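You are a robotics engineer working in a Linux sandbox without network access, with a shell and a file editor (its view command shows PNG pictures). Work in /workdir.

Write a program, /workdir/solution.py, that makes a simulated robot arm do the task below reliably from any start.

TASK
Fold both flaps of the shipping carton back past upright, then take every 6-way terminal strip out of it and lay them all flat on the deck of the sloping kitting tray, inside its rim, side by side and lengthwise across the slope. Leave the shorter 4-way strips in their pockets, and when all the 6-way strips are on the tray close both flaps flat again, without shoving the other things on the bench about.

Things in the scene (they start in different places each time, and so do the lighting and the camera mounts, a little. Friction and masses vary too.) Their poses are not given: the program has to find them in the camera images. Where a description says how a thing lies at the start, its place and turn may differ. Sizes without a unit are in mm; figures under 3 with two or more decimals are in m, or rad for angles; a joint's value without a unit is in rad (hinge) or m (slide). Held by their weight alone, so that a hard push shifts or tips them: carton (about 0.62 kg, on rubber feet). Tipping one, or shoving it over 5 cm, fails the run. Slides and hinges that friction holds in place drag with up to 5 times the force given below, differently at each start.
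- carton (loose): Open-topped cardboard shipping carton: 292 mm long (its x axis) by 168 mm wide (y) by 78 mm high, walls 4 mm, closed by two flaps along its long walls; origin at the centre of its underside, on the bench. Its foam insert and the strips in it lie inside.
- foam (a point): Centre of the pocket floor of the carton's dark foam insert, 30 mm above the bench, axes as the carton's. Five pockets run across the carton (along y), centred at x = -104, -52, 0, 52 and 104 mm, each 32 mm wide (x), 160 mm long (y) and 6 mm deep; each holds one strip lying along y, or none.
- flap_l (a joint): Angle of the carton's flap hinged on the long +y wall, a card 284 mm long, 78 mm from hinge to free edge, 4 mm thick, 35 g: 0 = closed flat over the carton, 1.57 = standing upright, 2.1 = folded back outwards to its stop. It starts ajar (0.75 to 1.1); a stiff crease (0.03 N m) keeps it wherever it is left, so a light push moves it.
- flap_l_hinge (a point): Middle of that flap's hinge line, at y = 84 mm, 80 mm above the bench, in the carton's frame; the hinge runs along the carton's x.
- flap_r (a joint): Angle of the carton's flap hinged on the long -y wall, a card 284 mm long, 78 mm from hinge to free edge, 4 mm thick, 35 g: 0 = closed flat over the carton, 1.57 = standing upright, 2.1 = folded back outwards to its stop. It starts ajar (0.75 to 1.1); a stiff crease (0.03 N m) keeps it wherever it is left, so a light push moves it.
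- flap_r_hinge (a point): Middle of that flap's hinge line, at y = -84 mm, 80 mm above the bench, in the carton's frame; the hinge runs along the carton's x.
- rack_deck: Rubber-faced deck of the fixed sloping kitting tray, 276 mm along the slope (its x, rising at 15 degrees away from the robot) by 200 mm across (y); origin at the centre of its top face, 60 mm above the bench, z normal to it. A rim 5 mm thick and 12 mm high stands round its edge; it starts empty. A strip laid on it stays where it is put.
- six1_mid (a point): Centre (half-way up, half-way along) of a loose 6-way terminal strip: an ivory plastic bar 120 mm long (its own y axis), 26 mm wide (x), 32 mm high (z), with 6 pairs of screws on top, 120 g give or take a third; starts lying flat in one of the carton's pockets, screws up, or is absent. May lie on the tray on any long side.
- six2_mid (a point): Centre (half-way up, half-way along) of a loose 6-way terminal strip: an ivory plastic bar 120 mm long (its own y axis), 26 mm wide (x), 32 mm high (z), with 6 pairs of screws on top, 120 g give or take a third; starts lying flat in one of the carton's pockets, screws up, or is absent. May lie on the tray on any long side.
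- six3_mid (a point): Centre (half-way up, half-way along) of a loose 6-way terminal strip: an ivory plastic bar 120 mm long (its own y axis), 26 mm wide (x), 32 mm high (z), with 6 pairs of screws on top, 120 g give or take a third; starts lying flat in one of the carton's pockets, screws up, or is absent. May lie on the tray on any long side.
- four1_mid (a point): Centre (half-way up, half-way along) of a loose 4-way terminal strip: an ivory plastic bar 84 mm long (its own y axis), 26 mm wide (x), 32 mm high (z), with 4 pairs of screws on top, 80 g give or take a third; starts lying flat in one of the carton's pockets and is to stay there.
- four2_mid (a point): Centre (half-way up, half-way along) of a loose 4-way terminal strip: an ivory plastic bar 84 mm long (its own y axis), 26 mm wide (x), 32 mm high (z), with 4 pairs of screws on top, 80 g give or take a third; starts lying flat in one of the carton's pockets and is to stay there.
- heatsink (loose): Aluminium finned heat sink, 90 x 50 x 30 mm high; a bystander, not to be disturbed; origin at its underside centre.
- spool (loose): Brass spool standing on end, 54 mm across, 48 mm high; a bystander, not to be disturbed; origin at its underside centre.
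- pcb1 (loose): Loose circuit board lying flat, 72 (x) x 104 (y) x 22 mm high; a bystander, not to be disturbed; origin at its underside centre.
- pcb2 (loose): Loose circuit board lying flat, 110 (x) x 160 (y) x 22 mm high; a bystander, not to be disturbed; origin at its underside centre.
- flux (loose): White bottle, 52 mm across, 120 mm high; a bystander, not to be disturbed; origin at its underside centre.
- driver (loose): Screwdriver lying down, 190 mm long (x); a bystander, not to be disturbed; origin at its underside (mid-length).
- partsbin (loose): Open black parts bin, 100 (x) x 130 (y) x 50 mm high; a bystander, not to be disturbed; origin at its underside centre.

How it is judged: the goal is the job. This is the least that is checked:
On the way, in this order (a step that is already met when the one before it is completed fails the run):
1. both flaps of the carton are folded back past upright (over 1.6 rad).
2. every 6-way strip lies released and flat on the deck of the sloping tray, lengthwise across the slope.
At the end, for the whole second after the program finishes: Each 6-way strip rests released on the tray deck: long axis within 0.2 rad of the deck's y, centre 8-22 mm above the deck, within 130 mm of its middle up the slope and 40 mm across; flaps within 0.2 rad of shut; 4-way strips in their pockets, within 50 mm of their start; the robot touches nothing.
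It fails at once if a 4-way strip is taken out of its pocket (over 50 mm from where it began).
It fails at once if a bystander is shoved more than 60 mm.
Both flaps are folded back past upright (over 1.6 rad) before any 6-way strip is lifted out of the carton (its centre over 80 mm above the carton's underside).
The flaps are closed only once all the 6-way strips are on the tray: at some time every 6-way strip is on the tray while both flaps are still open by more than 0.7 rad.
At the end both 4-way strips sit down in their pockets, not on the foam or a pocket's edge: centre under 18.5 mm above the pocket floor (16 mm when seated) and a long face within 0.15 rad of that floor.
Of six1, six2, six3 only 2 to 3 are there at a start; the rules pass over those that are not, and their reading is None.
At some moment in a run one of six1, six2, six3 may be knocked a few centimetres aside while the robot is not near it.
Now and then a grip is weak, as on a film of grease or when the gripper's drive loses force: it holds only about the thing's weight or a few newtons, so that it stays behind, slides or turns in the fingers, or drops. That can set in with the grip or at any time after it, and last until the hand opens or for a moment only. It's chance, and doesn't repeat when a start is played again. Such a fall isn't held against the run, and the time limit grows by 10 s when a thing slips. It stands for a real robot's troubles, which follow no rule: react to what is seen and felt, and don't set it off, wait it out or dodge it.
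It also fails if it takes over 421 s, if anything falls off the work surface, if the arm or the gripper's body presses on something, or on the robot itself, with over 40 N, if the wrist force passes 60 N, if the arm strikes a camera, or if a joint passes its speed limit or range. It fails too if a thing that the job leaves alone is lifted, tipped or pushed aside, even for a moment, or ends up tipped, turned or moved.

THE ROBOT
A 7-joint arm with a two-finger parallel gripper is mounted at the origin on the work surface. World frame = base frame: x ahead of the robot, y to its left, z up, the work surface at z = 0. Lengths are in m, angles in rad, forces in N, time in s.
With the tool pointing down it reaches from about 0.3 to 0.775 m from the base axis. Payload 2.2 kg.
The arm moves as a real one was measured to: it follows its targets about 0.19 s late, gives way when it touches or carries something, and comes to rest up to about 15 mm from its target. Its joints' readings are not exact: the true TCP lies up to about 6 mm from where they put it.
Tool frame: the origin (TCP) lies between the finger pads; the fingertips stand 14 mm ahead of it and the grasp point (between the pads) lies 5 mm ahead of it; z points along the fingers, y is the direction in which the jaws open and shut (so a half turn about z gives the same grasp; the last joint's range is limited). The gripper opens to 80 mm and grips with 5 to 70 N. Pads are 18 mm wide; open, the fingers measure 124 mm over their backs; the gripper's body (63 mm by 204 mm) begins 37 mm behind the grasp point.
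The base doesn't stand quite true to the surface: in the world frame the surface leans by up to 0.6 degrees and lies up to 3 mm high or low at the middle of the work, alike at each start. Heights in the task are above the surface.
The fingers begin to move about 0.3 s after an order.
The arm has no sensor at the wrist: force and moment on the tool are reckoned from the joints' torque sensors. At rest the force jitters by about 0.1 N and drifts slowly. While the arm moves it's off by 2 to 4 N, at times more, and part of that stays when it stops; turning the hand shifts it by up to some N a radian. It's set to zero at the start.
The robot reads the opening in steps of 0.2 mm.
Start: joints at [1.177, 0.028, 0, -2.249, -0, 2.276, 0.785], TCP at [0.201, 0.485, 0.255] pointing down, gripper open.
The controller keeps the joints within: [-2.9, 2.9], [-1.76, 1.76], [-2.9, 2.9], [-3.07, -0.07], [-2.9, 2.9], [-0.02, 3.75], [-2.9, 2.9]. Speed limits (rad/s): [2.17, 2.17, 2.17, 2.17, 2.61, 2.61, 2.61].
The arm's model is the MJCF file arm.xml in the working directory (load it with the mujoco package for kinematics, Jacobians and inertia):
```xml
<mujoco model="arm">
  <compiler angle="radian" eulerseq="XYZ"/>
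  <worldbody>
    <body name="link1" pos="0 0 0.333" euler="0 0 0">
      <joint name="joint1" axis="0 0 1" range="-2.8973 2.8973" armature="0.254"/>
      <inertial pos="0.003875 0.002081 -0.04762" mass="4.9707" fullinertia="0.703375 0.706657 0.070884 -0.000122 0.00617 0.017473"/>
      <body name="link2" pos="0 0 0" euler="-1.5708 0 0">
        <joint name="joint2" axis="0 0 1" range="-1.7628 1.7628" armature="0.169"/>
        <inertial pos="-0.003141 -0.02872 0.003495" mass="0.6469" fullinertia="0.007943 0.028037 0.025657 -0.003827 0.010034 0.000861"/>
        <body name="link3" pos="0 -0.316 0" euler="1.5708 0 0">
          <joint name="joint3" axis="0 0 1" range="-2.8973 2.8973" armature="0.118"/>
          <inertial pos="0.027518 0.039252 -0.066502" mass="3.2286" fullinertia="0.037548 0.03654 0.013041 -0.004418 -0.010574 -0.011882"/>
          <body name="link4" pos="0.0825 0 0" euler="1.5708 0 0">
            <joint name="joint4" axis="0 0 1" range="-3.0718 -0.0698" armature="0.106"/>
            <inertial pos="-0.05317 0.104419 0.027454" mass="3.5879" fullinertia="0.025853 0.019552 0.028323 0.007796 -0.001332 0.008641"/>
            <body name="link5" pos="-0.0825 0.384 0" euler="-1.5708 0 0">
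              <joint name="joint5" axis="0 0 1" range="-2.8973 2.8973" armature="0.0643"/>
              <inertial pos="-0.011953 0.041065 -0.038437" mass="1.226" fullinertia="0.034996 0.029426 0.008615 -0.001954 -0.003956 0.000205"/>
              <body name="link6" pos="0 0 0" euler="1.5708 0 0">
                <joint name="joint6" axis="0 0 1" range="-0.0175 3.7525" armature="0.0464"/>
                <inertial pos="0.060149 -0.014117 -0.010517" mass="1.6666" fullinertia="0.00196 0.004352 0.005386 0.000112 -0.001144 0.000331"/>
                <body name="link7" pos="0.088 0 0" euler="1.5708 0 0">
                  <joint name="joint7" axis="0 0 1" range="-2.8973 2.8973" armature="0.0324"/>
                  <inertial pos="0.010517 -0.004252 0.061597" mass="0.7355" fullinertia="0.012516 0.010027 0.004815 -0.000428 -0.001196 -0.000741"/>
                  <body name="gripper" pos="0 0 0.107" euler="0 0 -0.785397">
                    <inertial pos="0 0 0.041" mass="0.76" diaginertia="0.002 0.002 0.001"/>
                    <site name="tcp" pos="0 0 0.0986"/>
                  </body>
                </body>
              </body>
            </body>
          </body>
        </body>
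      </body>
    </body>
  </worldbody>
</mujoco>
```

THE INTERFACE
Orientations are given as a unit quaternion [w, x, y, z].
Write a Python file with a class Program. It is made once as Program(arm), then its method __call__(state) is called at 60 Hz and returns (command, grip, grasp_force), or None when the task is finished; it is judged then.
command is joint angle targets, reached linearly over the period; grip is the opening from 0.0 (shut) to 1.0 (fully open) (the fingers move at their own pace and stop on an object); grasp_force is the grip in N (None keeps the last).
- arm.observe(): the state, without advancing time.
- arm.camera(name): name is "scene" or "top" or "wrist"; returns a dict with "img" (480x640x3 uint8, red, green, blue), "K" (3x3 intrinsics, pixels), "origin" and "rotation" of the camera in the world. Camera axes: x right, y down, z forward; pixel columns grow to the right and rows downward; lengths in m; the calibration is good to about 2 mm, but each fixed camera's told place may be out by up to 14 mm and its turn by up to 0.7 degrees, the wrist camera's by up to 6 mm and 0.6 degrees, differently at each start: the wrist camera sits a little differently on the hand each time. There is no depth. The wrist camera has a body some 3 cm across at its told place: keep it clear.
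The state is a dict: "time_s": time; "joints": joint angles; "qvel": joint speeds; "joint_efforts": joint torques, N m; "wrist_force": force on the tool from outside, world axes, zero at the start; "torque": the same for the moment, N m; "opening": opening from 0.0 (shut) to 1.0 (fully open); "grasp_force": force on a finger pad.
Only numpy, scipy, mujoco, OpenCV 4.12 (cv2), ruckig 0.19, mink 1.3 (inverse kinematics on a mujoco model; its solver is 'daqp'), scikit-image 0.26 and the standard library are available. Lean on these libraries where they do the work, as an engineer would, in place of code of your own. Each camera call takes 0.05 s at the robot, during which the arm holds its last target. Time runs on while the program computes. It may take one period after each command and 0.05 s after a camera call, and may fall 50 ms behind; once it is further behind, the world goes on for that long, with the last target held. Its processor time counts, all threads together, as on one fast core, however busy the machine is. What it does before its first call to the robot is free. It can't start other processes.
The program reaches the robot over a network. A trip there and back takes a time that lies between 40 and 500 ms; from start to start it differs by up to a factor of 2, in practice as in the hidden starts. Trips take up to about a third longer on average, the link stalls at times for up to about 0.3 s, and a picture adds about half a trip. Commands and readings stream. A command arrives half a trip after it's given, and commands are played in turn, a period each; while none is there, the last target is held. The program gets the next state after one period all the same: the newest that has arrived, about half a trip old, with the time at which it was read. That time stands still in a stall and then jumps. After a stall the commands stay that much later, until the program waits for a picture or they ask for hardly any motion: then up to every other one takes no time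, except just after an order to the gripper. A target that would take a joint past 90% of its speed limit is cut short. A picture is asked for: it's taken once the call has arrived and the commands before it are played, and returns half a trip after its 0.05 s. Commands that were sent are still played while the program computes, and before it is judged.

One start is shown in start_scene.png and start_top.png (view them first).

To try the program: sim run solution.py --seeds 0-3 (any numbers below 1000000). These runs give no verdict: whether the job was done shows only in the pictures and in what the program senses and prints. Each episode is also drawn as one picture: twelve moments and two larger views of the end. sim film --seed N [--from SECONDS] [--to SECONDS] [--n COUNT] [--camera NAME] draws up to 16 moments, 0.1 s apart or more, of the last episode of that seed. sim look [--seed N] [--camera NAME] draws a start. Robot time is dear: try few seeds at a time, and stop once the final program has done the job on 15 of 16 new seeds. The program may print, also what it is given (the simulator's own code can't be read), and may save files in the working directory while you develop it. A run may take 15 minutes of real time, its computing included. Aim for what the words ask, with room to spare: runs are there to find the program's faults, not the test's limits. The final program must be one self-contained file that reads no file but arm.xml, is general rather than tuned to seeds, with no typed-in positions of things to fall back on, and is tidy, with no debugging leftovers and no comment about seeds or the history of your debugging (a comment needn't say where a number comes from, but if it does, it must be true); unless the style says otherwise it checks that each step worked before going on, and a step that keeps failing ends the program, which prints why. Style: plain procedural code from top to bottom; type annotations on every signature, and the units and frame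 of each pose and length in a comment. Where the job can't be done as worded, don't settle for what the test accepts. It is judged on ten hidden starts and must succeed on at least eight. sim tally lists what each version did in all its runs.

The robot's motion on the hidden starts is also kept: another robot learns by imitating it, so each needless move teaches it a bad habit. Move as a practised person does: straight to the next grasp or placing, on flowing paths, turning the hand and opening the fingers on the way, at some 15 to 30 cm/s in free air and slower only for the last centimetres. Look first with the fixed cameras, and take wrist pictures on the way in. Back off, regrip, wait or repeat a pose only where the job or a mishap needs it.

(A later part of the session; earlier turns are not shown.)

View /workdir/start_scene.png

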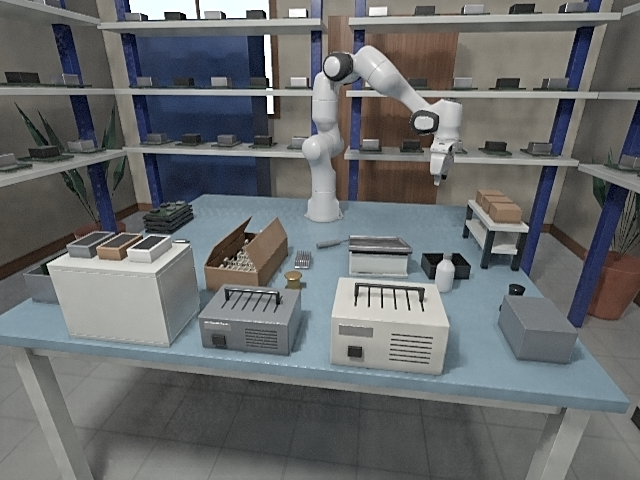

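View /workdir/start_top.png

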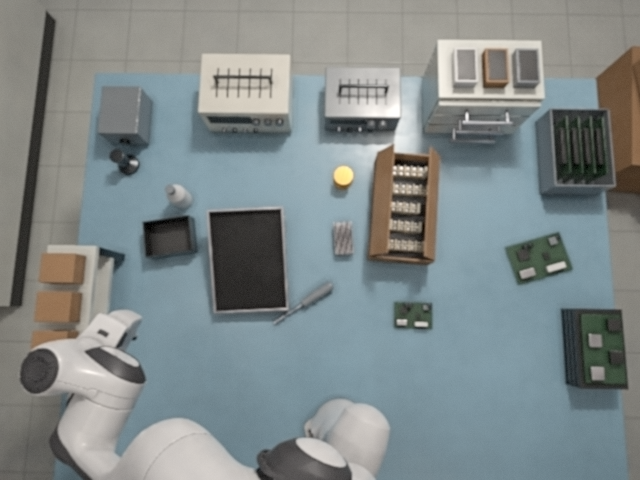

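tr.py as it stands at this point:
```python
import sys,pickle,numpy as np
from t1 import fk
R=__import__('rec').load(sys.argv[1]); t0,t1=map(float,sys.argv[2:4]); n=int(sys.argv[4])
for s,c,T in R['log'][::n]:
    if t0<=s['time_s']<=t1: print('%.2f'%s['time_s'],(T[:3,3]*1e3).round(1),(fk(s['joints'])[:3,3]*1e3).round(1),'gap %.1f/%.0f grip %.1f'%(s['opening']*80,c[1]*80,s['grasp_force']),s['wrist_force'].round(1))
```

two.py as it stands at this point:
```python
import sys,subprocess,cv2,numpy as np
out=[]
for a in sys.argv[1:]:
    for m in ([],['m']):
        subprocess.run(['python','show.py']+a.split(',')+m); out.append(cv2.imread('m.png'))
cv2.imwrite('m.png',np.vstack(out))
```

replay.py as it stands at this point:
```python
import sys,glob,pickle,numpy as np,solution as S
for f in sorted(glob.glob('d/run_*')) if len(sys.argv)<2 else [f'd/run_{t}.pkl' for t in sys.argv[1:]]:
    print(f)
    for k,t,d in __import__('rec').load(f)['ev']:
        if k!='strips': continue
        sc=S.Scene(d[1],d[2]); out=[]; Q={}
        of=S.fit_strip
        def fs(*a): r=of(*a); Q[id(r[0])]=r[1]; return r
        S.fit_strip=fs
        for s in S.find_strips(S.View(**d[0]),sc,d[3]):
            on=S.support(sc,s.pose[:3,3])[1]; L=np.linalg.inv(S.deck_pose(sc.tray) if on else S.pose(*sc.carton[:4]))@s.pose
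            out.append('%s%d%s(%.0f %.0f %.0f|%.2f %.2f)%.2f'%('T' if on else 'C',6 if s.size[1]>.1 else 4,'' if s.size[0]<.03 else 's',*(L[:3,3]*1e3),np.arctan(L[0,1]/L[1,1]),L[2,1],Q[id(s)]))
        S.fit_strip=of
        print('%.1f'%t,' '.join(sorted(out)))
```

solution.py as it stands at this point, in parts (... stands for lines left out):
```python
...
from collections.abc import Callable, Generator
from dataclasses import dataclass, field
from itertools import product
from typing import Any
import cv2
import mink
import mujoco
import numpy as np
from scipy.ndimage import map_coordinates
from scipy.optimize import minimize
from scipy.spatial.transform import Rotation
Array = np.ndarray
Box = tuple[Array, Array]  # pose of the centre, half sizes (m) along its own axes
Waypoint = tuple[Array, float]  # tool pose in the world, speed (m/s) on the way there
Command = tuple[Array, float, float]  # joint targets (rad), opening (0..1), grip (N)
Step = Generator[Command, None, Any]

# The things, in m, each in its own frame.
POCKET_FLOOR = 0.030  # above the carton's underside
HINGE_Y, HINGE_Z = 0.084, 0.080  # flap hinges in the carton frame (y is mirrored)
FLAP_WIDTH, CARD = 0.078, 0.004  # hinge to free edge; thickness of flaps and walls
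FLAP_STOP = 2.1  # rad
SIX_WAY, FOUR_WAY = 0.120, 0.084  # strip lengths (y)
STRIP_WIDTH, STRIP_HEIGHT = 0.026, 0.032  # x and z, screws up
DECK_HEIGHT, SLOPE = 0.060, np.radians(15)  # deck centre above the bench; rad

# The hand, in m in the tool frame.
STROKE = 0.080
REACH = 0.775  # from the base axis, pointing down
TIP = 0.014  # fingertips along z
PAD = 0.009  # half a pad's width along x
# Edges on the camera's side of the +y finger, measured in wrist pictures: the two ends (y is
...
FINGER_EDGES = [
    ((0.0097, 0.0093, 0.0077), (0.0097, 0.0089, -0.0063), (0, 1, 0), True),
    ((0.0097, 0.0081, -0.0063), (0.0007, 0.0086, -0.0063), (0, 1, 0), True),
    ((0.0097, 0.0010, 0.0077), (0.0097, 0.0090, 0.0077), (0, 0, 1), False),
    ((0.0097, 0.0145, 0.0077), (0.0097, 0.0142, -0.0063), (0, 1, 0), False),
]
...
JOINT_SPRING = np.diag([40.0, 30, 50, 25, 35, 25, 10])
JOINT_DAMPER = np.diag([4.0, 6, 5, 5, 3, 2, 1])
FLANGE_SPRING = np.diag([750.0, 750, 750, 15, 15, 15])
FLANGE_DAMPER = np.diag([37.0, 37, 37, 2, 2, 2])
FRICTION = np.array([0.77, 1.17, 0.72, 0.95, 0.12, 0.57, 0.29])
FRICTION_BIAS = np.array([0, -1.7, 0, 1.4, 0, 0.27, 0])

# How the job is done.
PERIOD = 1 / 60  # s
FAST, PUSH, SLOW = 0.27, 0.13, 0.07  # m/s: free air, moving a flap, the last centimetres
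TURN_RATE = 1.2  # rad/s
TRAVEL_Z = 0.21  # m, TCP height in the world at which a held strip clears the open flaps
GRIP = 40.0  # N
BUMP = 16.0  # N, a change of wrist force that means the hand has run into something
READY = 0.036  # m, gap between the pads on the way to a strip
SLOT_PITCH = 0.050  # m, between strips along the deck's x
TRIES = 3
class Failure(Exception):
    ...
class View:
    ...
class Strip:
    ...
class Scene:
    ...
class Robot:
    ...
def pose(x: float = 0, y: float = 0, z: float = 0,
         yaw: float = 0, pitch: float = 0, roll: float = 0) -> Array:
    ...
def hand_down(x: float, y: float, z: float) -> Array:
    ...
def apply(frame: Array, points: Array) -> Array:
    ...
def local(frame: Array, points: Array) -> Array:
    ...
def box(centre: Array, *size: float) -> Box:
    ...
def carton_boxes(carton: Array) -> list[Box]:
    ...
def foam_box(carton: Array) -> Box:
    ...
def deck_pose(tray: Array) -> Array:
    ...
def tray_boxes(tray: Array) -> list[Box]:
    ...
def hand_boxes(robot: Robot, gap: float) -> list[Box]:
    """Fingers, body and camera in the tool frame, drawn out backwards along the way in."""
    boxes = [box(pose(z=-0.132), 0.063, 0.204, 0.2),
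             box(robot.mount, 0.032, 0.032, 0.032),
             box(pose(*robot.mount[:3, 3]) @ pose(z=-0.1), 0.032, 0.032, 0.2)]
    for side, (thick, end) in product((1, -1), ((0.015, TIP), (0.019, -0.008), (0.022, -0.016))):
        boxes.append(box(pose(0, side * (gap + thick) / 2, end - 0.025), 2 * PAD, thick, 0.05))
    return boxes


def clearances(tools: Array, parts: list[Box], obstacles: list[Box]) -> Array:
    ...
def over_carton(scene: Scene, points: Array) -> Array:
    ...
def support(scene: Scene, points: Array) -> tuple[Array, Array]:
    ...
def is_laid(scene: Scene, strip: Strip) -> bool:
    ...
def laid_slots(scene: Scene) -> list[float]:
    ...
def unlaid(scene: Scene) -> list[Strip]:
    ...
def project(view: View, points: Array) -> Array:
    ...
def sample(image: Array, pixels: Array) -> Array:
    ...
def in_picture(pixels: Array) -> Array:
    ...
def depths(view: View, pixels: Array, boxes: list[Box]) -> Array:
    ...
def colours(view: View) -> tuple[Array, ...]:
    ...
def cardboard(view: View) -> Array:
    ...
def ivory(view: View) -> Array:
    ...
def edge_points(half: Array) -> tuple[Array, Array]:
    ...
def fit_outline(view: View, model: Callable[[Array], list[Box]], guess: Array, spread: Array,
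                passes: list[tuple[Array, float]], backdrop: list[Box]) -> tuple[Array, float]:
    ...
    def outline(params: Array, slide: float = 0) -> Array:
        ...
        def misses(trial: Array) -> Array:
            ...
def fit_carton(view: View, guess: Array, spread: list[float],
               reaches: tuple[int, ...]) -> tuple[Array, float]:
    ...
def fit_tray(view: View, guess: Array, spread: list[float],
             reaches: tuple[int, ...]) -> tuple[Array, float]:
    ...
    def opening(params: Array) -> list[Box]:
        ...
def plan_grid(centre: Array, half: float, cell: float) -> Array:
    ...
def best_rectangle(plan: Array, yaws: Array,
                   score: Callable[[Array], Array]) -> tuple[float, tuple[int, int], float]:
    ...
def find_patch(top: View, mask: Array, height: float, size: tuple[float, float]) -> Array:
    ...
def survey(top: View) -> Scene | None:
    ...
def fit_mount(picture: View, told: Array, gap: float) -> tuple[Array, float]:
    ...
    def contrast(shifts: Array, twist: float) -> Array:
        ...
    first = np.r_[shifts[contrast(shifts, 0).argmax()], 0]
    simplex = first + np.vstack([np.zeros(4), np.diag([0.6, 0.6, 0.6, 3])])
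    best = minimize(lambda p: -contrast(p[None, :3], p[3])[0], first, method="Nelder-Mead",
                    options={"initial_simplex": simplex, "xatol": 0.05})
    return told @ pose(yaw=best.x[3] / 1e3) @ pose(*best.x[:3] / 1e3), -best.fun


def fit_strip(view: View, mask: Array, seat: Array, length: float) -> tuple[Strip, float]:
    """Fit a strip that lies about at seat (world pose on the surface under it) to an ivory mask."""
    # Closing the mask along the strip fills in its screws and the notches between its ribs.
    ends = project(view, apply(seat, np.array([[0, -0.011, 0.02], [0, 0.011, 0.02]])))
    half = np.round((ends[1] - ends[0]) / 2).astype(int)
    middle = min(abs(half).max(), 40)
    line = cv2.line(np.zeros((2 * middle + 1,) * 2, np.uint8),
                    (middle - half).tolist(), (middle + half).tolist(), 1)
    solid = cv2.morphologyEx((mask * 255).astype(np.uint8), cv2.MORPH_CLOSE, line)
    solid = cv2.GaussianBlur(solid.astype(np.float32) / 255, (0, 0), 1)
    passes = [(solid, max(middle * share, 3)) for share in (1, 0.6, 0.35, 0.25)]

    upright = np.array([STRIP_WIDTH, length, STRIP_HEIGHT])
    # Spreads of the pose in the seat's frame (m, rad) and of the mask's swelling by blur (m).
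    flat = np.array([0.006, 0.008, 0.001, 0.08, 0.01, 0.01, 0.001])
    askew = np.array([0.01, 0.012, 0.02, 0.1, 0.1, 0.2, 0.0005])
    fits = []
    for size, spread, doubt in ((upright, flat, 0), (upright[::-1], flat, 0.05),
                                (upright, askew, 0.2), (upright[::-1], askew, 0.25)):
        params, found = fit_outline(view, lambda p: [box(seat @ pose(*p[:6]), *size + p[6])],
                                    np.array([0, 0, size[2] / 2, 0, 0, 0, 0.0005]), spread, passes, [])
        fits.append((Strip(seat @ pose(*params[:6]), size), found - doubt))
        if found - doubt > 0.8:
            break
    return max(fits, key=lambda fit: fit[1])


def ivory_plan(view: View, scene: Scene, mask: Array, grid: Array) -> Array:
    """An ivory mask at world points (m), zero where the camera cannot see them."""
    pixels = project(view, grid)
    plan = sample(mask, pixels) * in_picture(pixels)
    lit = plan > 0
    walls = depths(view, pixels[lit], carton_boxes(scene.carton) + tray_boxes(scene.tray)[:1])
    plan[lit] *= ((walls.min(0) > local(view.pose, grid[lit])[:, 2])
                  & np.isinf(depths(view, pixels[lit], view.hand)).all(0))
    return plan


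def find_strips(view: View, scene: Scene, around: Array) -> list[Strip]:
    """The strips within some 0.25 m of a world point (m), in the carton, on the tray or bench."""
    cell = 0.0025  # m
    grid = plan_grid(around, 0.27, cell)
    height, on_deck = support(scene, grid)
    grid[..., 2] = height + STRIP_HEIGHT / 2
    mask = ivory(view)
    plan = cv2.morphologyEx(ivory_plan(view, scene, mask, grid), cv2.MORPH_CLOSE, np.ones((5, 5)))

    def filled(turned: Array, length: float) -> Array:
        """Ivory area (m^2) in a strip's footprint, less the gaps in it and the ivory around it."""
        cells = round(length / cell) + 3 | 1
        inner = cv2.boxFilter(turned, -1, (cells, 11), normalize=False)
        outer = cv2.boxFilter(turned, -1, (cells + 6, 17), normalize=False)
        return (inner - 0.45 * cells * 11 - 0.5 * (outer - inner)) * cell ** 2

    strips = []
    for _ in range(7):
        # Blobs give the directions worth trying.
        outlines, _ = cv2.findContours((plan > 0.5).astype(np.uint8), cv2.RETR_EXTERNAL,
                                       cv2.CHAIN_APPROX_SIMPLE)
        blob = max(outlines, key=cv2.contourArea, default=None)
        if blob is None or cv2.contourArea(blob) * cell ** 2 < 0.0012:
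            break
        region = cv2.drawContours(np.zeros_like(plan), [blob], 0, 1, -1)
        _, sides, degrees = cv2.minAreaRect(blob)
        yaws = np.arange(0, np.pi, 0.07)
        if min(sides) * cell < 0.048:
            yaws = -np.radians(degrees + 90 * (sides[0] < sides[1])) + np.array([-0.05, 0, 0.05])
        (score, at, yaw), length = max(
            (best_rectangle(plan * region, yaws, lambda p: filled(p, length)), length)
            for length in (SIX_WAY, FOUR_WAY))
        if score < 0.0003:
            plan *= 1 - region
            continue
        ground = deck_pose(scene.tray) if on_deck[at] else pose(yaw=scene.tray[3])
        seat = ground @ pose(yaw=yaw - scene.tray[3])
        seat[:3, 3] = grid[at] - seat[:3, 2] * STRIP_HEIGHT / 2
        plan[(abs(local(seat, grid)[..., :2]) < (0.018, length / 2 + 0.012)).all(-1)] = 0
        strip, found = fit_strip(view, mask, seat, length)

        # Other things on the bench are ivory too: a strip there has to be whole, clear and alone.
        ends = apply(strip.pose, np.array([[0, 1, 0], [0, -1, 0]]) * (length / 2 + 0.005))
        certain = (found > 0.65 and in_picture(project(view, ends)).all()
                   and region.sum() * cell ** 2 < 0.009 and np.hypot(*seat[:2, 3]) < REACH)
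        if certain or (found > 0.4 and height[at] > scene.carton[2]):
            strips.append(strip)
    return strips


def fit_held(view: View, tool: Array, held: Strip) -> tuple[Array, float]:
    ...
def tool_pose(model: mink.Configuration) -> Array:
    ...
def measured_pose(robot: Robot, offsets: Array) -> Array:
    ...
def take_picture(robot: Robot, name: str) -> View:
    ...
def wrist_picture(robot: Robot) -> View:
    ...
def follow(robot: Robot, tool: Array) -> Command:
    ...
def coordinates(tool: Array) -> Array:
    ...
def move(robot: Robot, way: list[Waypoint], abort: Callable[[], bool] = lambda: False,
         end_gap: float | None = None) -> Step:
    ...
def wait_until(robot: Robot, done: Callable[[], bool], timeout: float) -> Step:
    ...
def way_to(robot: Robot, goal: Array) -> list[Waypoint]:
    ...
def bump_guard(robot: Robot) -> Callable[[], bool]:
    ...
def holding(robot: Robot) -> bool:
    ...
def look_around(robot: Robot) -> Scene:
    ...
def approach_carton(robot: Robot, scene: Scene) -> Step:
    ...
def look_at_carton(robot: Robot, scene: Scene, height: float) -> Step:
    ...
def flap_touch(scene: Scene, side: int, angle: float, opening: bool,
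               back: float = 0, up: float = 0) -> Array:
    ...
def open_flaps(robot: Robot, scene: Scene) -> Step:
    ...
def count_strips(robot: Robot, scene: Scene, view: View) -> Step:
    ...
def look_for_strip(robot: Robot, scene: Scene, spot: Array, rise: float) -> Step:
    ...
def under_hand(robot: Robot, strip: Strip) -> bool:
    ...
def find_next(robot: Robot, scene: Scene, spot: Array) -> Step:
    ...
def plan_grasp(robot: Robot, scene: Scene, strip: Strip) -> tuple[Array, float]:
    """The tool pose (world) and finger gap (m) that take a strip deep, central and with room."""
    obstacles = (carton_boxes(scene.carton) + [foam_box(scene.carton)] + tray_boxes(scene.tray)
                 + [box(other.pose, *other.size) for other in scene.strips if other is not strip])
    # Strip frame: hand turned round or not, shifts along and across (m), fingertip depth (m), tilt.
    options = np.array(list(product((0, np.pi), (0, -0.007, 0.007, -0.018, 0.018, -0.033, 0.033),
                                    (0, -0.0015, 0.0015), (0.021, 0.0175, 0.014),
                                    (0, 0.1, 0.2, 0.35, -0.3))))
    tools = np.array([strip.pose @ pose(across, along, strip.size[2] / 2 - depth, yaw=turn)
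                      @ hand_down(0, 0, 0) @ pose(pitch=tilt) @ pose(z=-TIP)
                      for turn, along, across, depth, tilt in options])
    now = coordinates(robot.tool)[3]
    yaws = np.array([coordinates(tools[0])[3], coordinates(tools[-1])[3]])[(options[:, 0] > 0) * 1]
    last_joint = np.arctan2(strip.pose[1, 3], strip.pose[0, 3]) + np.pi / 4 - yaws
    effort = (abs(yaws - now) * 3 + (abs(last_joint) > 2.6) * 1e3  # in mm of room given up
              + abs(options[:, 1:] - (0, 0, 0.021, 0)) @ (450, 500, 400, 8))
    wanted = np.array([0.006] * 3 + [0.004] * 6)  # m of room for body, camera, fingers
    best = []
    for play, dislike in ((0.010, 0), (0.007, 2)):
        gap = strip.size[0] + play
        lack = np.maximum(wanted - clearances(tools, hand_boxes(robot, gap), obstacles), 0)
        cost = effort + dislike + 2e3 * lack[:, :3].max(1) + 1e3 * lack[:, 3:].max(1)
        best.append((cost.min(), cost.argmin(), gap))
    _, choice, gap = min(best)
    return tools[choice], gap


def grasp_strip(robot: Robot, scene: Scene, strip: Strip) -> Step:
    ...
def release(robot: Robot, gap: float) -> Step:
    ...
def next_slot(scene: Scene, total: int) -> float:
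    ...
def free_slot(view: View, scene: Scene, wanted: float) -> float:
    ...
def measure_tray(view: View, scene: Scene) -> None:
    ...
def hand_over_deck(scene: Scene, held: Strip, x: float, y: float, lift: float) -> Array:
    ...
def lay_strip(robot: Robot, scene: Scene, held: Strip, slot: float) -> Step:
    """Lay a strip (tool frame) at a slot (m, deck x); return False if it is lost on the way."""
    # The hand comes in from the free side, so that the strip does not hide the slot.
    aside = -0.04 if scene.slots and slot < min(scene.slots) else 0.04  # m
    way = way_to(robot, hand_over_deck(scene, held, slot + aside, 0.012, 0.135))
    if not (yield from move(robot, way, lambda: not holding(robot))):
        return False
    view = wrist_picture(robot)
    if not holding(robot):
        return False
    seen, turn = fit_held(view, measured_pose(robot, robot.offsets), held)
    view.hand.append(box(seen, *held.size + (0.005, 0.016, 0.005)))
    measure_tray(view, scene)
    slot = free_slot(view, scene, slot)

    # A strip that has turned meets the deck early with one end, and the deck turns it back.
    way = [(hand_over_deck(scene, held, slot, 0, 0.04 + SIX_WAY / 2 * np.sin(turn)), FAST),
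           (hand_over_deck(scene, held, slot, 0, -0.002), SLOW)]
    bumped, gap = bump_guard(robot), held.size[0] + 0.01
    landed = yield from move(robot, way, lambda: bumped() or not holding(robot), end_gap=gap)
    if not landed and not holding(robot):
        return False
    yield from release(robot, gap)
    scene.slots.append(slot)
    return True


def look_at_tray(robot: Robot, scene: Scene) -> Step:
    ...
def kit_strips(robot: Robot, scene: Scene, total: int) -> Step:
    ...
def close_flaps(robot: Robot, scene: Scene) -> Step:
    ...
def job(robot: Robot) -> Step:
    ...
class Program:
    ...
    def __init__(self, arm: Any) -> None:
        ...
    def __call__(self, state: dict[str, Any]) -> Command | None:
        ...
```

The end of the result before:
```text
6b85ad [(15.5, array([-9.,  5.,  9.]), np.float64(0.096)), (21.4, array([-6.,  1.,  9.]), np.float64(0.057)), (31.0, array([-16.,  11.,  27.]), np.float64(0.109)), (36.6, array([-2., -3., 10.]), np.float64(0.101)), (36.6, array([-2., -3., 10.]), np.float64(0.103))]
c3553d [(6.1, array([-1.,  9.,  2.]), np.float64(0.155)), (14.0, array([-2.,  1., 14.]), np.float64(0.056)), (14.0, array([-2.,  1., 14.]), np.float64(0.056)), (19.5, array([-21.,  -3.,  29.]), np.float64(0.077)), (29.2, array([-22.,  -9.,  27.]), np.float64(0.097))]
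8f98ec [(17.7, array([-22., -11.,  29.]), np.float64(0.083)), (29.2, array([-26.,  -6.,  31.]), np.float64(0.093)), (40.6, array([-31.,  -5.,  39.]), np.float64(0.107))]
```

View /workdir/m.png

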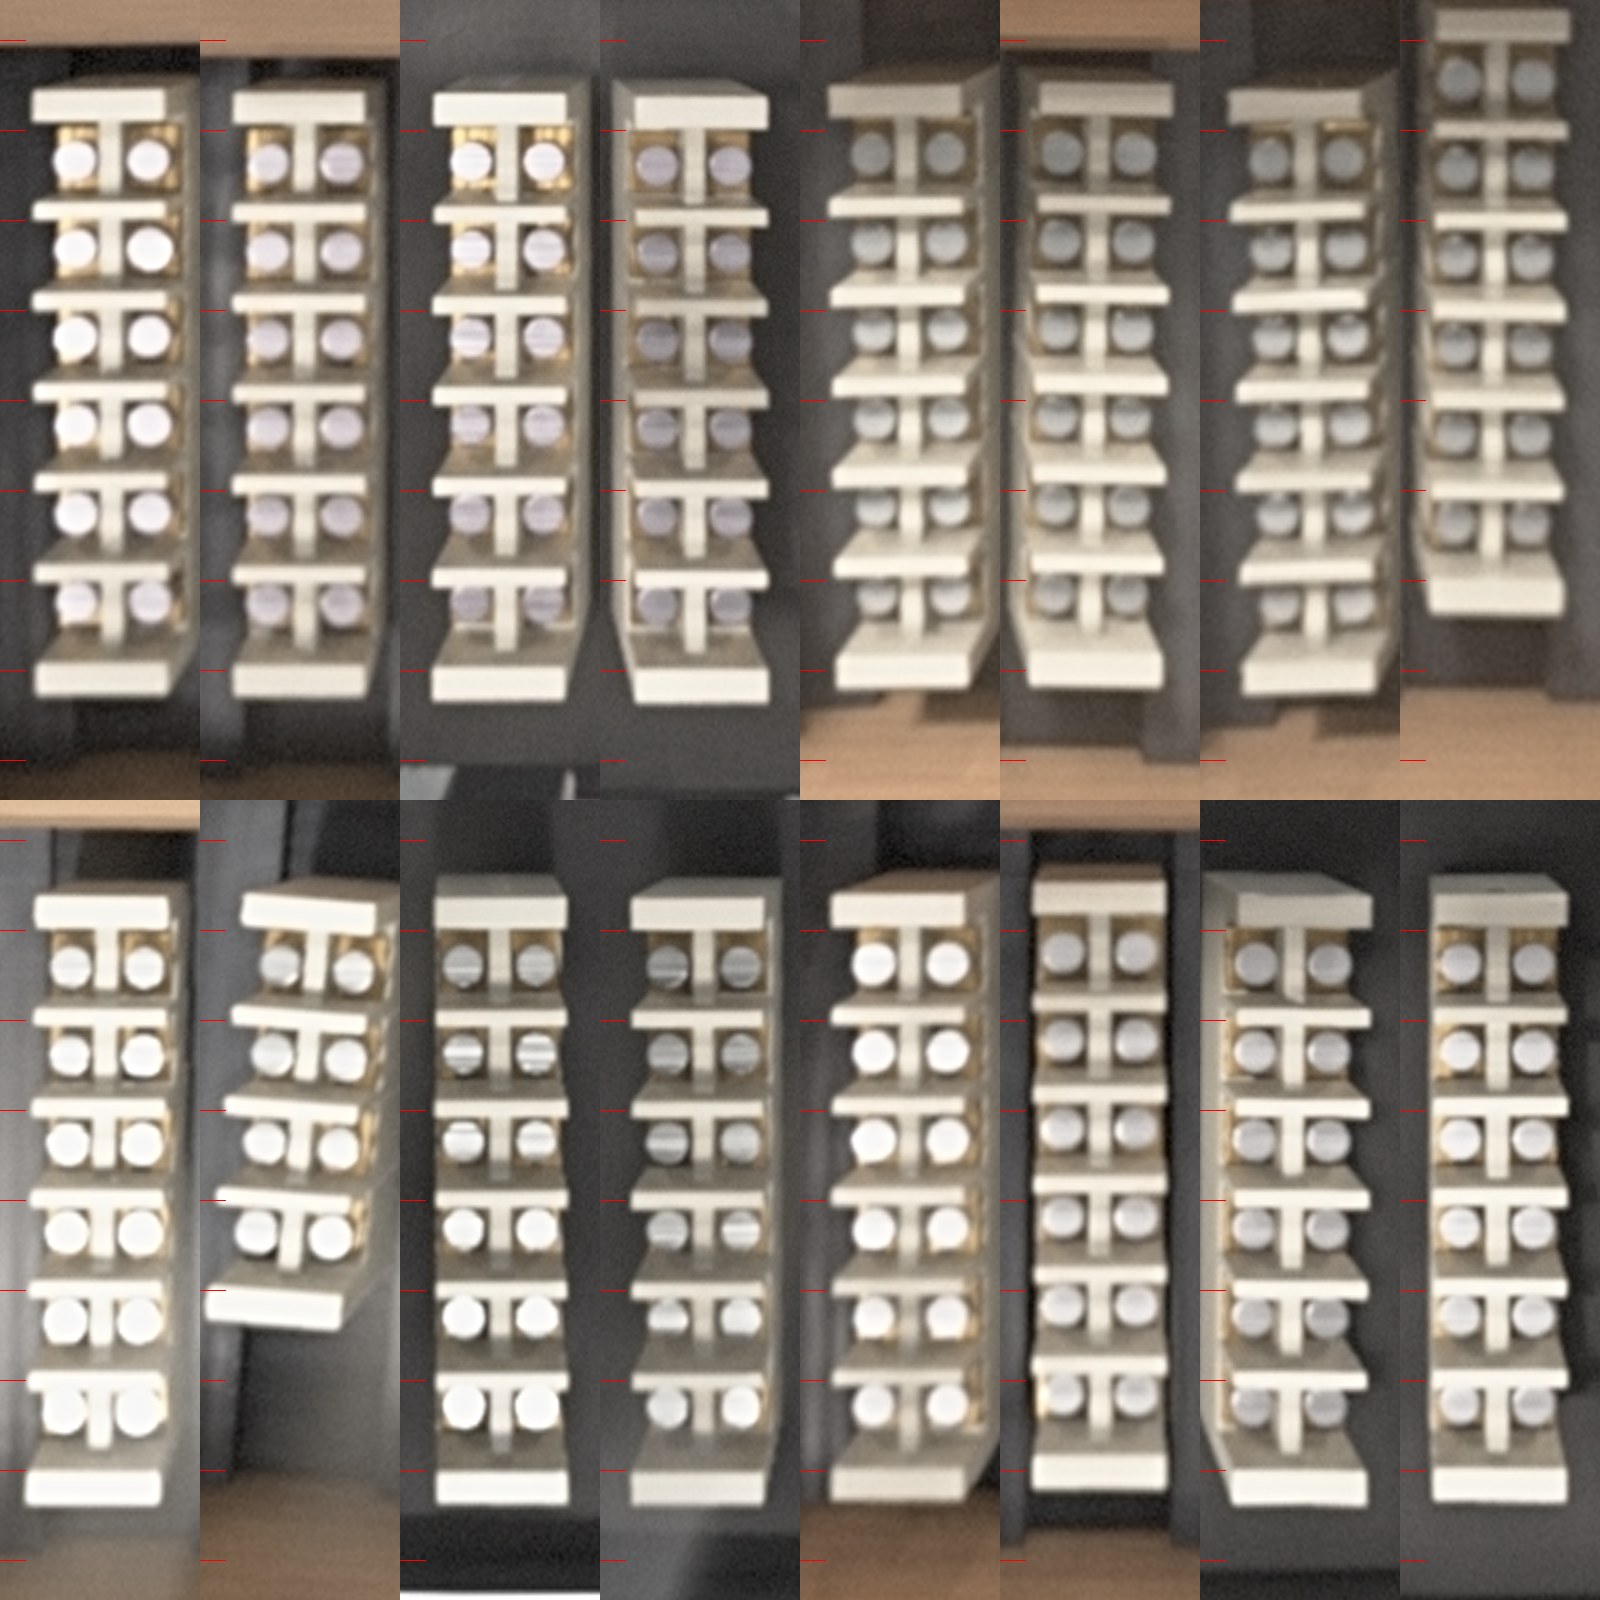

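```bash
cd /workdir; grep -E "seed|wait| tray \[" o.txt; python tr.py 8f98ec 39.9 41 2;  python two.py 8f98ec,15,39
```

```text
seed 9: ran (14.24 s, 0.45 s of it while the program computed)
    0.4 tray [0.604 0.268 0.06  0.12 ] 1.0
seed 11: ran (42.53 s, 0.58 s of it while the program computed)
    0.2 tray [ 0.446 -0.296  0.06  -0.104] 1.0
    10.2   wait 0.50 gap 25.7 grip 40.0 err [ 0.375 -0.653  1.381] F [-1.1 -0.4  3.2]
    13.8 tray [ 0.462 -0.295  0.064 -0.105] 1.0
    15.8   wait 0.43 gap 30.3 grip 0.0 err [-0.898  1.614  2.703] F [-0.5 -1.   1.4]
    21.5   wait 0.51 gap 25.7 grip 40.0 err [0.395 0.09  2.375] F [-0.1  0.1  5.9]
    25.5   wait 0.49 gap 25.7 grip 39.8 err [ 0.359 -0.368  2.224] F [ 0. -5.  3.]
    29.2 tray [ 0.462 -0.295  0.063 -0.105] 1.0
    31.4   wait 0.41 gap 30.3 grip 0.0 err [-1.361  1.447  3.852] F [-1.  -0.8  2.6]
    32.9 tray [ 0.46  -0.295  0.063 -0.109] 1.0
seed 12: ran (52.42 s, 0.74 s of it while the program computed)
    0.3 tray [ 0.513  0.285  0.06  -0.129] 1.0
    12.4   wait 0.51 gap 25.5 grip 39.4 err [0.596 1.438 1.413] F [-1.9 -0.3 -1. ]
    16.1 tray [ 0.512  0.278  0.063 -0.128] 1.0
    18.2   wait 0.43 gap 30.8 grip 0.0 err [-1.902 -1.123  8.017] F [-2.6 -0.   0.2]
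    23.9   wait 0.50 gap 25.7 grip 40.0 err [0.046 0.922 1.385] F [-0.5  0.7 -1.9]
    27.6 tray [ 0.512  0.278  0.064 -0.127] 1.0
    29.5   wait 0.46 gap 31.0 grip 0.0 err [-1.13  -1.064  1.927] F [-3.4  0.7  0.5]
    35.2   wait 0.49 gap 25.7 grip 39.6 err [0.743 0.771 2.313] F [-5.   2.1  4. ]
    38.9 tray [ 0.512  0.279  0.064 -0.126] 1.0
    40.9   wait 0.44 gap 30.3 grip 0.0 err [-1.356 -1.109  3.107] F [-3.7  1.2  1.4]
    42.5 tray [ 0.509  0.279  0.062 -0.124] 1.0
seed 19: ran (40.23 s, 0.93 s of it while the program computed)
    0.3 tray [0.626 0.26  0.06  0.018] 1.0
    14.9   wait 0.68 gap 25.7 grip 39.6 err [ 0.191 -0.212  1.741] F [ 0.1  0.6 -0.6]
    17.9 tray [0.621 0.244 0.063 0.025] 1.0
    19.9   wait 0.48 gap 31.0 grip 0.0 err [-1.682 -0.143  2.373] F [-0.2  1.5  0.4]
    24.7   wait 0.53 gap 25.5 grip 39.2 err [-0.125 -0.061  1.352] F [ 2.5  0.8 -3.1]
    27.6 tray [0.621 0.243 0.064 0.025] 1.0
    29.5   wait 0.46 gap 30.3 grip 0.0 err [-1.687  0.091  4.277] F [ 2.   1.6 -1.1]
    31.1 tray [0.621 0.244 0.064 0.024] 1.0
seed 9 drawn, picture: /workdir/pics/film_35_9.png
seed 11 drawn, picture: /workdir/pics/film_35_11.png
seed 12 drawn, picture: /workdir/pics/film_35_12.png
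seed 19 drawn, picture: /workdir/pics/film_35_19.png
39.91 [575.3 270.8 129. ] [569.8 271.3 154.6] gap 25.5/0 grip 40.0 [-2.   0.7 -1.9]
39.96 [575.9 270.8 126.7] [569.5 270.8 148.2] gap 25.5/0 grip 40.0 [-1.4 -0.5 -0.3]
39.98 [576.5 270.7 124.5] [569.4 270.7 146.4] gap 25.5/0 grip 40.0 [-2.8 -0.3 -0.7]
40.01 [577.1 270.6 122.2] [569.3 270.4 143.3] gap 25.5/0 grip 40.0 [-1.5 -0.1 -0.3]
40.04 [577.7 270.5 120. ] [569.4 270.1 140.8] gap 25.5/0 grip 40.0 [-2.9 -0.4 -1.5]
40.07 [578.3 270.5 117.8] [569.6 269.9 139.2] gap 25.5/0 grip 40.0 [-2.9 -0.3 -1.2]
40.11 [578.8 270.4 115.6] [570.2 269.7 136.8] gap 25.5/0 grip 40.0 [-4.7 -0.5  0.1]
40.16 [579.4 270.3 113.6] [571.2 269.7 134.4] gap 25.5/0 grip 40.0 [-2.9 -0.3  0.3]
40.18 [579.9 270.3 111.9] [571.8 269.7 133.2] gap 25.5/0 grip 40.0 [-3.3 -0.   0.3]
40.21 [580.3 270.2 110.3] [572.4 269.7 132. ] gap 25.5/0 grip 40.0 [-3.8  0.5  0.1]
40.24 [580.6 270.2 109.1] [573.2 269.7 130.3] gap 25.5/0 grip 40.0 [-3.8  0.4  0.3]
40.28 [580.8 270.1 108.1] [574.2 269.7 128. ] gap 25.5/0 grip 40.0 [-3.8  0.1 -0.7]
40.31 [581.  270.1 107.4] [574.7 269.8 126.6] gap 25.5/0 grip 40.0 [-3.8 -0.7 -0.9]
40.35 [581.1 270.1 107. ] [575.6 269.7 124. ] gap 25.5/36 grip 40.0 [-2.6 -0.9 -1.8]
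40.38 [581.2 270.1 106.8] [576.2 269.7 121.9] gap 25.5/36 grip 40.0 [-2.7 -0.5 -1.8]
40.42 [581.2 270.1 106.7] [576.8 269.7 119.6] gap 25.5/36 grip 40.0 [-3.  -0.8 -2.2]
40.45 [581.2 270.1 106.6] [577.4 269.6 117.4] gap 25.5/36 grip 40.0 [-2.3 -1.6 -1.9]
40.48 [581.2 270.1 106.6] [577.8 269.5 115.7] gap 25.5/36 grip 40.0 [-2.6 -2.  -1.5]
40.50 [581.2 270.1 106.6] [578.2 269.4 114.1] gap 25.5/36 grip 40.0 [-2.2 -1.5 -2.1]
40.56 [581.2 270.1 106.6] [579.  269.2 110.7] gap 25.5/36 grip 40.0 [-1.8 -0.9  0.5]
40.58 [581.2 270.1 106.6] [579.2 269.  109.6] gap 25.5/36 grip 40.0 [-30.6  -4.7  38.6]
40.62 [581.2 270.1 106.6] [579.4 269.2 110. ] gap 25.5/36 grip 40.0 [-6.1 -1.3  4.3]
40.65 [581.2 270.1 106.6] [579.7 269.4 110.2] gap 25.5/36 grip 40.0 [-4.5 -0.3  2.5]
40.67 [581.2 270.1 106.6] [579.7 269.4 110.2] gap 25.5/36 grip 40.0 [-4.9 -0.4  2.9]
40.70 [581.2 270.1 106.6] [579.7 269.4 110.2] gap 25.5/36 grip 40.0 [-4.7 -0.2  3.1]
40.76 [581.2 270.1 106.6] [579.8 269.4 110.2] gap 25.5/36 grip 40.0 [-4.7 -0.1  3.1]
40.79 [581.2 270.1 106.6] [579.8 269.4 110.2] gap 25.5/36 grip 40.0 [-4.5 -0.1  2.9]
40.83 [581.2 270.1 106.6] [579.8 269.4 110.2] gap 25.5/36 grip 40.0 [-4.8  0.1  2.8]
40.85 [581.2 270.1 106.6] [579.8 269.4 110.2] gap 25.5/36 grip 40.0 [-4.8  0.3  3.1]
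40.89 [581.2 270.1 106.6] [579.8 269.4 110.2] gap 26.7/36 grip 0.0 [-3.5  1.1  1.6]
40.91 [581.2 270.1 106.6] [579.9 269.4 110.1] gap 27.7/36 grip 0.0 [-3.6  1.3  1.7]
40.94 [581.2 270.1 106.6] [580.1 269.3 109.9] gap 30.3/36 grip 0.0 [-3.7  1.2  1.4]
40.98 [581.2 270.1 106.6] [580.2 269.3 109.7] gap 32.9/36 grip 0.0 [-3.8  1.1  1.6]
41.00 [581.2 270.1 106.8] [580.3 269.2 109.5] gap 34.2/36 grip 0.0 [-4.2  1.2  1.4]
```

```bash
cd /workdir; python - <<'E'
s=open('solution.py').read()
a=s.index("def fit_strip"); b=s.index("def ivory_plan")
s=s[:a]+'''def rib_probes(length: float, eye_y: float) -> Array:
    """Points (m, strip's top face) just inside and just outside its ribs, as [in/out, rib, point].

    A rib's near edge merges with its side face, so only its ends and its far edge as seen from a
    camera at eye_y (m, along the strip) are probed.
    """
    ribs = []
    for middle in np.arange(0.006 - length / 2, length / 2, RIB_PITCH):
        outer = abs(middle) > length / 2 - 0.01  # the end walls are twice as thick, outwards
        middle, half = (middle + np.sign(middle) * 0.003, 0.003) if outer else (middle, 0.0015)
        away = np.sign(middle - eye_y)
        edges = [((x, middle + away * half), (0, away))
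                 for x in (-0.012, -0.0095, -0.004, 0.004, 0.0095, 0.012)]
        edges += [((side * STRIP_WIDTH / 2, middle), (side, 0)) for side in (1, -1, 1, -1)]
        points, outwards = np.array(edges).swapaxes(0, 1)
        ribs.append([points - 0.0009 * outwards, points + 0.0009 * outwards])
    return np.array(ribs).swapaxes(0, 1)


def fit_ribs(view: View, light: Array, seat: Array) -> tuple[Strip, float]:
    """Fit a strip lying screws up near seat (world pose on the surface under it) by its ribs.

    light is the picture's log brightness. Also return the contrast (0..1) of the faintest rib.
    """
    top = seat @ pose(z=STRIP_HEIGHT)

    def contrasts(probes: Array, moves: Array) -> Array:
        """Each rib's contrast for each move: x, y (m) and yaw in the frame of the top face."""
        x, y, yaw = moves.T[..., None, None, None]
        flat = (probes @ (1, 1j)) * np.exp(1j * yaw) + x + 1j * y
        points = np.stack([flat.real, flat.imag, np.zeros(flat.shape)], -1)
        values = sample(light, project(view, apply(top, points)))
        return np.tanh((values[:, 0] - values[:, 1]) / 0.25).mean(-1)

    along = np.mgrid[0:1, -0.027:0.027:0.0006, -0.06:0.07:0.06].reshape(3, -1).T
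    across = np.mgrid[-0.006:0.0061:0.0006, 0:1, -0.08:0.081:0.016].reshape(3, -1).T
    fine = np.mgrid[-2:3, -2:3, -2:3].reshape(3, -1).T * (0.0003, 0.0004, 0.005)
    fits = []
    for length in (SIX_WAY, FOUR_WAY):
        probes, best = rib_probes(length, local(top, view.pose[:3, 3])[1]), np.zeros(3)
        for moves in (along, across, fine):
            found = contrasts(probes, best + moves)
            choice = found.sum(1).argmax()
            best, ribs = best + moves[choice], found[choice]
        strip = Strip(seat @ pose(*best[:2], STRIP_HEIGHT / 2, best[2]),
                      np.array([STRIP_WIDTH, length, STRIP_HEIGHT]))
        fits.append((strip, ribs))
    strip, ribs = max(fits, key=lambda fit: (fit[1] - 0.5 * fits[1][1].mean()).sum())
    return strip, ribs.min()


def fit_strip(view: View, mask: Array, seat: Array, length: float) -> tuple[Strip, float]:
    """Fit a strip lying any way near seat (world pose on the surface under it) to an ivory mask."""
'''+s[a:b].split('"""\n',1)[1]+s[b:]
s=s.replace("STRIP_WIDTH, STRIP_HEIGHT = 0.026, 0.032  # x and z, screws up\n","STRIP_WIDTH, STRIP_HEIGHT = 0.026, 0.032  # x and z, screws up\nRIB_PITCH = 0.018  # along y, of the ribs that part the pairs of screws\n")
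s=s.replace('''        plan[(abs(local(seat, grid)[..., :2]) < (0.018, length / 2 + 0.012)).all(-1)] = 0
        strip, found = fit_strip(view, mask, seat, length)
''','''        plan[(abs(local(seat, grid)[..., :2]) < (0.018, length / 2 + 0.012)).all(-1)] = 0
        strip, contrast = fit_ribs(view, light, seat)
        if contrast > 0.3:
            plan[(abs(local(strip.pose, grid)[..., :2]) < strip.size[:2] / 2 + 0.008).all(-1)] = 0
            strips.append(strip)
            continue
        strip, found = fit_strip(view, mask, seat, length)
''')
s=s.replace("    mask = ivory(view)\n    plan = cv2","    mask, light = ivory(view), np.log(view.img[..., 1].astype(np.float32) + 15)\n    plan = cv2")
s=s.replace('''    for side, (thick, end) in product((1, -1), ((0.015, TIP), (0.019, -0.008), (0.022, -0.016))):
''','''    taper = ((0.015, TIP), (0.0175, -0.008), (0.02, -0.013), (0.022, -0.018))  # thickness from z on
    for side, (thick, end) in product((1, -1), taper):
''')
a=s.index("    wanted = np.array([0.006]"); b=s.index("        best.append((cost.min()")
s=s[:a]+'''    best = []
    for play in (0.010, 0.008):  # m, gap less the strip's width
        gap = strip.size[0] + play
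        room = clearances(tools, hand_boxes(robot, gap), obstacles)
        lack = np.c_[0.006 - room[:, :3].min(1),  # m short: at the body and the camera,
                     0.004 - room[:, 3:].min(1),  # behind the fingers
                     0.005 - play / 2 + abs(options[:, 2])]  # and between pads and strip
        cost = effort + 0.6 * (np.maximum(lack * 1e3, 0) ** 2).sum(1)
'''+s[b:]
s=s.replace("@ (450, 500, 400, 8))","@ (450, 0, 400, 8))").replace("# in mm of room given up","")
s=s.replace("(0, -0.0015, 0.0015), (0.021","(0, -0.001, 0.001), (0.021")
s=s.replace('''0.04 + SIX_WAY / 2 * np.sin(turn)), FAST),
           (hand_over_deck(scene, held, slot, 0, -0.002), SLOW)]''','''0.038 + SIX_WAY / 2 * np.sin(turn)), FAST),
           (hand_over_deck(scene, held, slot, 0, 0.008), SLOW),
           (hand_over_deck(scene, held, slot, 0, -0.001), CREEP)]''')
s=s.replace("FAST, PUSH, SLOW = 0.27, 0.13, 0.07  # m/s: free air, moving a flap, the last centimetres","FAST, PUSH = 0.27, 0.13  # m/s: in free air, moving a flap\nSLOW, CREEP = 0.08, 0.025  # m/s: the last centimetres, setting a strip down")
open('solution.py','w').write(s)
E
cat > replay.py <<'E'
import sys,glob,pickle,time,numpy as np,solution as S,rec
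orb,of=S.fit_ribs,S.fit_strip; Q={}
def fr(*a): r=orb(*a); Q[id(r[0])]='r%.2f'%r[1]; Q['l']=r[1]; return r
def fs(*a): r=of(*a); Q[id(r[0])]='**G%.2f/%.2f'%(r[1],Q['l']); return r
S.fit_ribs,S.fit_strip=fr,fs
for f in sorted(glob.glob('d/run_*')) if len(sys.argv)<2 else sys.argv[1:]:
    print(f)
    for k,t,d in rec.load(f)['ev']:
        if k!='strips': continue
        sc=S.Scene(d[1],d[2]); out=[]; t0=time.time()
        for s in S.find_strips(S.View(**d[0]),sc,d[3]):
            on=S.support(sc,s.pose[:3,3])[1]; L=np.linalg.inv(S.deck_pose(sc.tray) if on else S.pose(*sc.carton[:4]))@s.pose
            out.append('%s%d%s(%.1f %.0f %.0f|%.2f)%s'%('T' if on else 'C',6 if s.size[1]>.1 else 4,'' if s.size[0]<.03 else 's',*(L[:3,3]*1e3),np.arctan(L[0,1]/L[1,1]),Q[id(s)]))
        print('%.1f %.2f'%(t,time.time()-t0),' '.join(sorted(out)))
E
OMP_NUM_THREADS=1 python replay.py
```

```text
d/run_23418181.pkl
10.1 0.10 C4(-103.3 3 46|-0.01)r0.95 C4(0.0 4 46|-0.02)r0.98 C6(104.7 -7 46|-0.00)r0.96 C6(51.4 9 46|-0.00)r0.91
21.4 0.06 C4(-0.7 4 46|-0.01)r0.96 C6(104.1 -7 46|0.00)r0.94
30.7 0.06 T6(-40.7 -1 15|0.01)r0.91 T6(9.4 2 15|0.00)r0.89
d/run_23432492.pkl
8.5 0.11 C4(103.6 -0 46|0.01)r0.93 C4(52.5 4 46|-0.00)r0.94 C6(-103.9 10 46|0.00)r0.81 C6(-51.8 11 46|-0.01)r0.93 C6(0.3 -8 46|-0.02)r0.92
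19.3 0.16 C4(105.6 -0 46|-0.00)r0.69 C4(53.5 4 46|-0.01)r0.91 C6(-104.2 9 46|0.00)r0.95 C6(-51.5 11 46|-0.01)r0.95
23.6 0.16 C4(105.1 -0 46|0.00)r0.67 C4(53.3 4 46|-0.00)r0.92 C6(-104.3 9 46|0.00)r0.90 C6(-49.5 12 46|-0.00)r0.97
34.6 0.13 C4(105.7 -1 46|-0.00)r0.70 C4(53.9 3 46|-0.00)r0.88 C6(-104.0 9 46|0.00)r0.93
43.9 0.07 T6(-17.8 0 15|0.00)r0.87 T6(-69.0 1 15|-0.00)r0.83 T6(35.3 5 15|-0.00)r0.92
d/run_23609462.pkl
8.9 0.10 C4(-51.4 7 46|-0.01)r0.94 C4(51.0 -8 46|0.01)r0.85 C6(-1.2 8 46|0.01)r0.89 C6(-105.1 -11 46|0.02)r0.80
18.9 0.09 C4(-51.4 8 46|-0.02)r0.88 C4(50.7 -7 46|-0.04)r0.47 C6(-104.8 -11 46|0.02)r0.87
27.5 0.06 T6(-43.7 -0 15|0.00)r0.83 T6(3.7 25 15|0.02)r0.84
d/run_23621180.pkl
9.6 0.12 C4(-103.9 -5 46|0.02)r0.86 C4(-51.9 -0 46|0.00)r0.87 C6(1.1 2 46|0.01)r0.91 C6(104.0 -1 46|-0.02)r0.92 C6(51.6 2 46|0.01)r0.95
20.3 0.18 C4(-103.4 -4 46|0.06)r0.59 C4(-51.7 0 46|0.00)r0.83 C6(104.3 -1 46|-0.02)r0.98 C6(51.7 3 46|0.01)r0.89
31.1 0.08 C4(-51.2 -1 46|0.22)**G0.45/0.01 C6(104.5 -1 46|-0.02)r0.91
40.3 0.08 T6(-15.6 2 15|-0.02)r0.84 T6(-66.8 2 15|-0.01)r0.80 T6(35.6 1 15|-0.02)r0.94
d/run_23628676.pkl
8.6 0.14 C4(102.9 -3 46|-0.01)r0.87 C4(51.2 -4 46|0.02)r0.85 C6(-0.2 2 46|0.01)r0.96 C6(-104.1 -7 46|0.01)r0.65 C6(-52.9 7 46|-0.02)r0.88
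13.5 0.12 C4(102.9 -2 46|-0.02)r0.79 C4(50.9 -3 46|0.02)r0.90 C6(-1.5 3 46|0.02)r0.94 C6(-103.9 -6 46|0.02)r0.62 C6(-52.9 8 46|-0.02)r0.84
24.0 0.11 C4(103.0 -3 46|-0.01)r0.79 C4(50.7 -4 46|0.01)r0.86 C6(-104.0 -7 46|0.02)r0.60 C6(-51.0 20 46|-0.02)r0.85
34.4 0.09 C4(102.9 -3 46|-0.01)r0.75 C4(50.9 -4 46|0.01)r0.83 C6(-103.9 -6 46|0.02)r0.59
43.5 0.09 T6(-20.0 -0 15|0.04)r0.71 T6(-70.4 2 15|-0.01)r0.68 T6(34.0 5 15|-0.01)r0.86
d/run_6b85ad.pkl
7.9 0.11 C4(-52.6 -9 46|0.00)r0.86 C4(103.9 -7 46|-0.02)r0.78 C6(-0.6 7 46|-0.01)r0.86 C6(-104.0 -3 46|-0.02)r0.63
19.4 0.07 C4(-52.6 -9 46|0.00)r0.94 C6(-103.9 -3 46|-0.01)r0.87
23.4 0.06 C4(-52.1 -9 46|0.01)r0.92 C6(-102.2 -3 46|-0.02)r0.89
32.9 0.06 T6(40.4 9 15|0.00)r0.74 T6(90.9 3 15|0.01)r0.84
d/run_8f98ec.pkl
10.1 0.12 C4(-52.2 -2 46|0.00)r0.71 C4(105.0 4 46|0.01)r0.67 C6(-103.2 -12 46|-0.00)r0.74 C6(1.4 -6 46|0.00)r0.65 C6(53.0 10 46|0.02)r0.60
21.7 0.16 C4(-104.0 -32 46|-0.00)r0.59 C4(-53.2 -3 46|0.01)r0.77 C4(104.8 3 46|0.02)r0.68 C6(51.7 10 46|-0.00)r0.65
33.1 0.06 C4(-52.1 -2 46|0.00)r0.74 C6(-102.9 -12 46|-0.01)r0.77
42.5 0.09 T6(-20.6 -2 15|-0.00)r0.90 T6(27.8 -5 15|0.00)r0.78 T6(77.8 -5 15|0.00)r0.68
d/run_b366a2.pkl
9.8 0.12 C4(0.4 -5 46|-0.02)r0.98 C4(104.7 5 46|-0.01)r0.96 C6(-104.2 -0 46|0.01)r0.96 C6(-51.6 12 46|0.02)r0.92 C6(52.4 12 46|0.01)r0.94
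11.0 0.12 C4(0.2 -5 46|-0.02)r0.96 C4(104.8 5 46|-0.01)r0.93 C6(-104.6 -0 46|0.00)r0.87 C6(-51.7 11 46|0.02)r0.95 C6(52.4 12 46|0.01)r0.91
12.2 0.12 C4(0.3 -5 46|-0.02)r0.96 C4(104.8 5 46|-0.01)r0.96 C6(-104.6 -0 46|0.00)r0.83 C6(-51.6 12 46|0.02)r0.94 C6(52.5 12 46|0.01)r0.91
d/run_c3553d.pkl
9.7 0.19 C4(51.2 5 46|-0.01)r0.83 C6(-0.4 2 46|-0.00)r0.60 C6(-100.6 -8 46|-0.08)**G0.59/-0.05 C6(-52.2 4 46|0.01)r0.45
10.9 0.19 C4(-103.6 9 46|0.01)r0.81 C4(51.0 5 46|-0.01)r0.72 C6(-0.2 2 46|0.01)r0.60 C6(-52.3 4 46|0.00)r0.58
12.1 0.16 C4(-103.7 9 46|0.01)r0.85 C4(50.9 5 46|-0.01)r0.83 C6(-0.5 2 46|-0.00)r0.69 C6(-52.0 4 46|0.01)r0.58
22.6 0.08 C4(-103.9 10 46|0.00)r0.80 C4(48.6 7 46|-0.02)r0.85 C6(-54.4 5 46|0.02)r0.64
31.1 0.14 T4(-20.1 20 15|-0.05)r0.51 T6(30.5 -27 15|-0.01)r0.58
```

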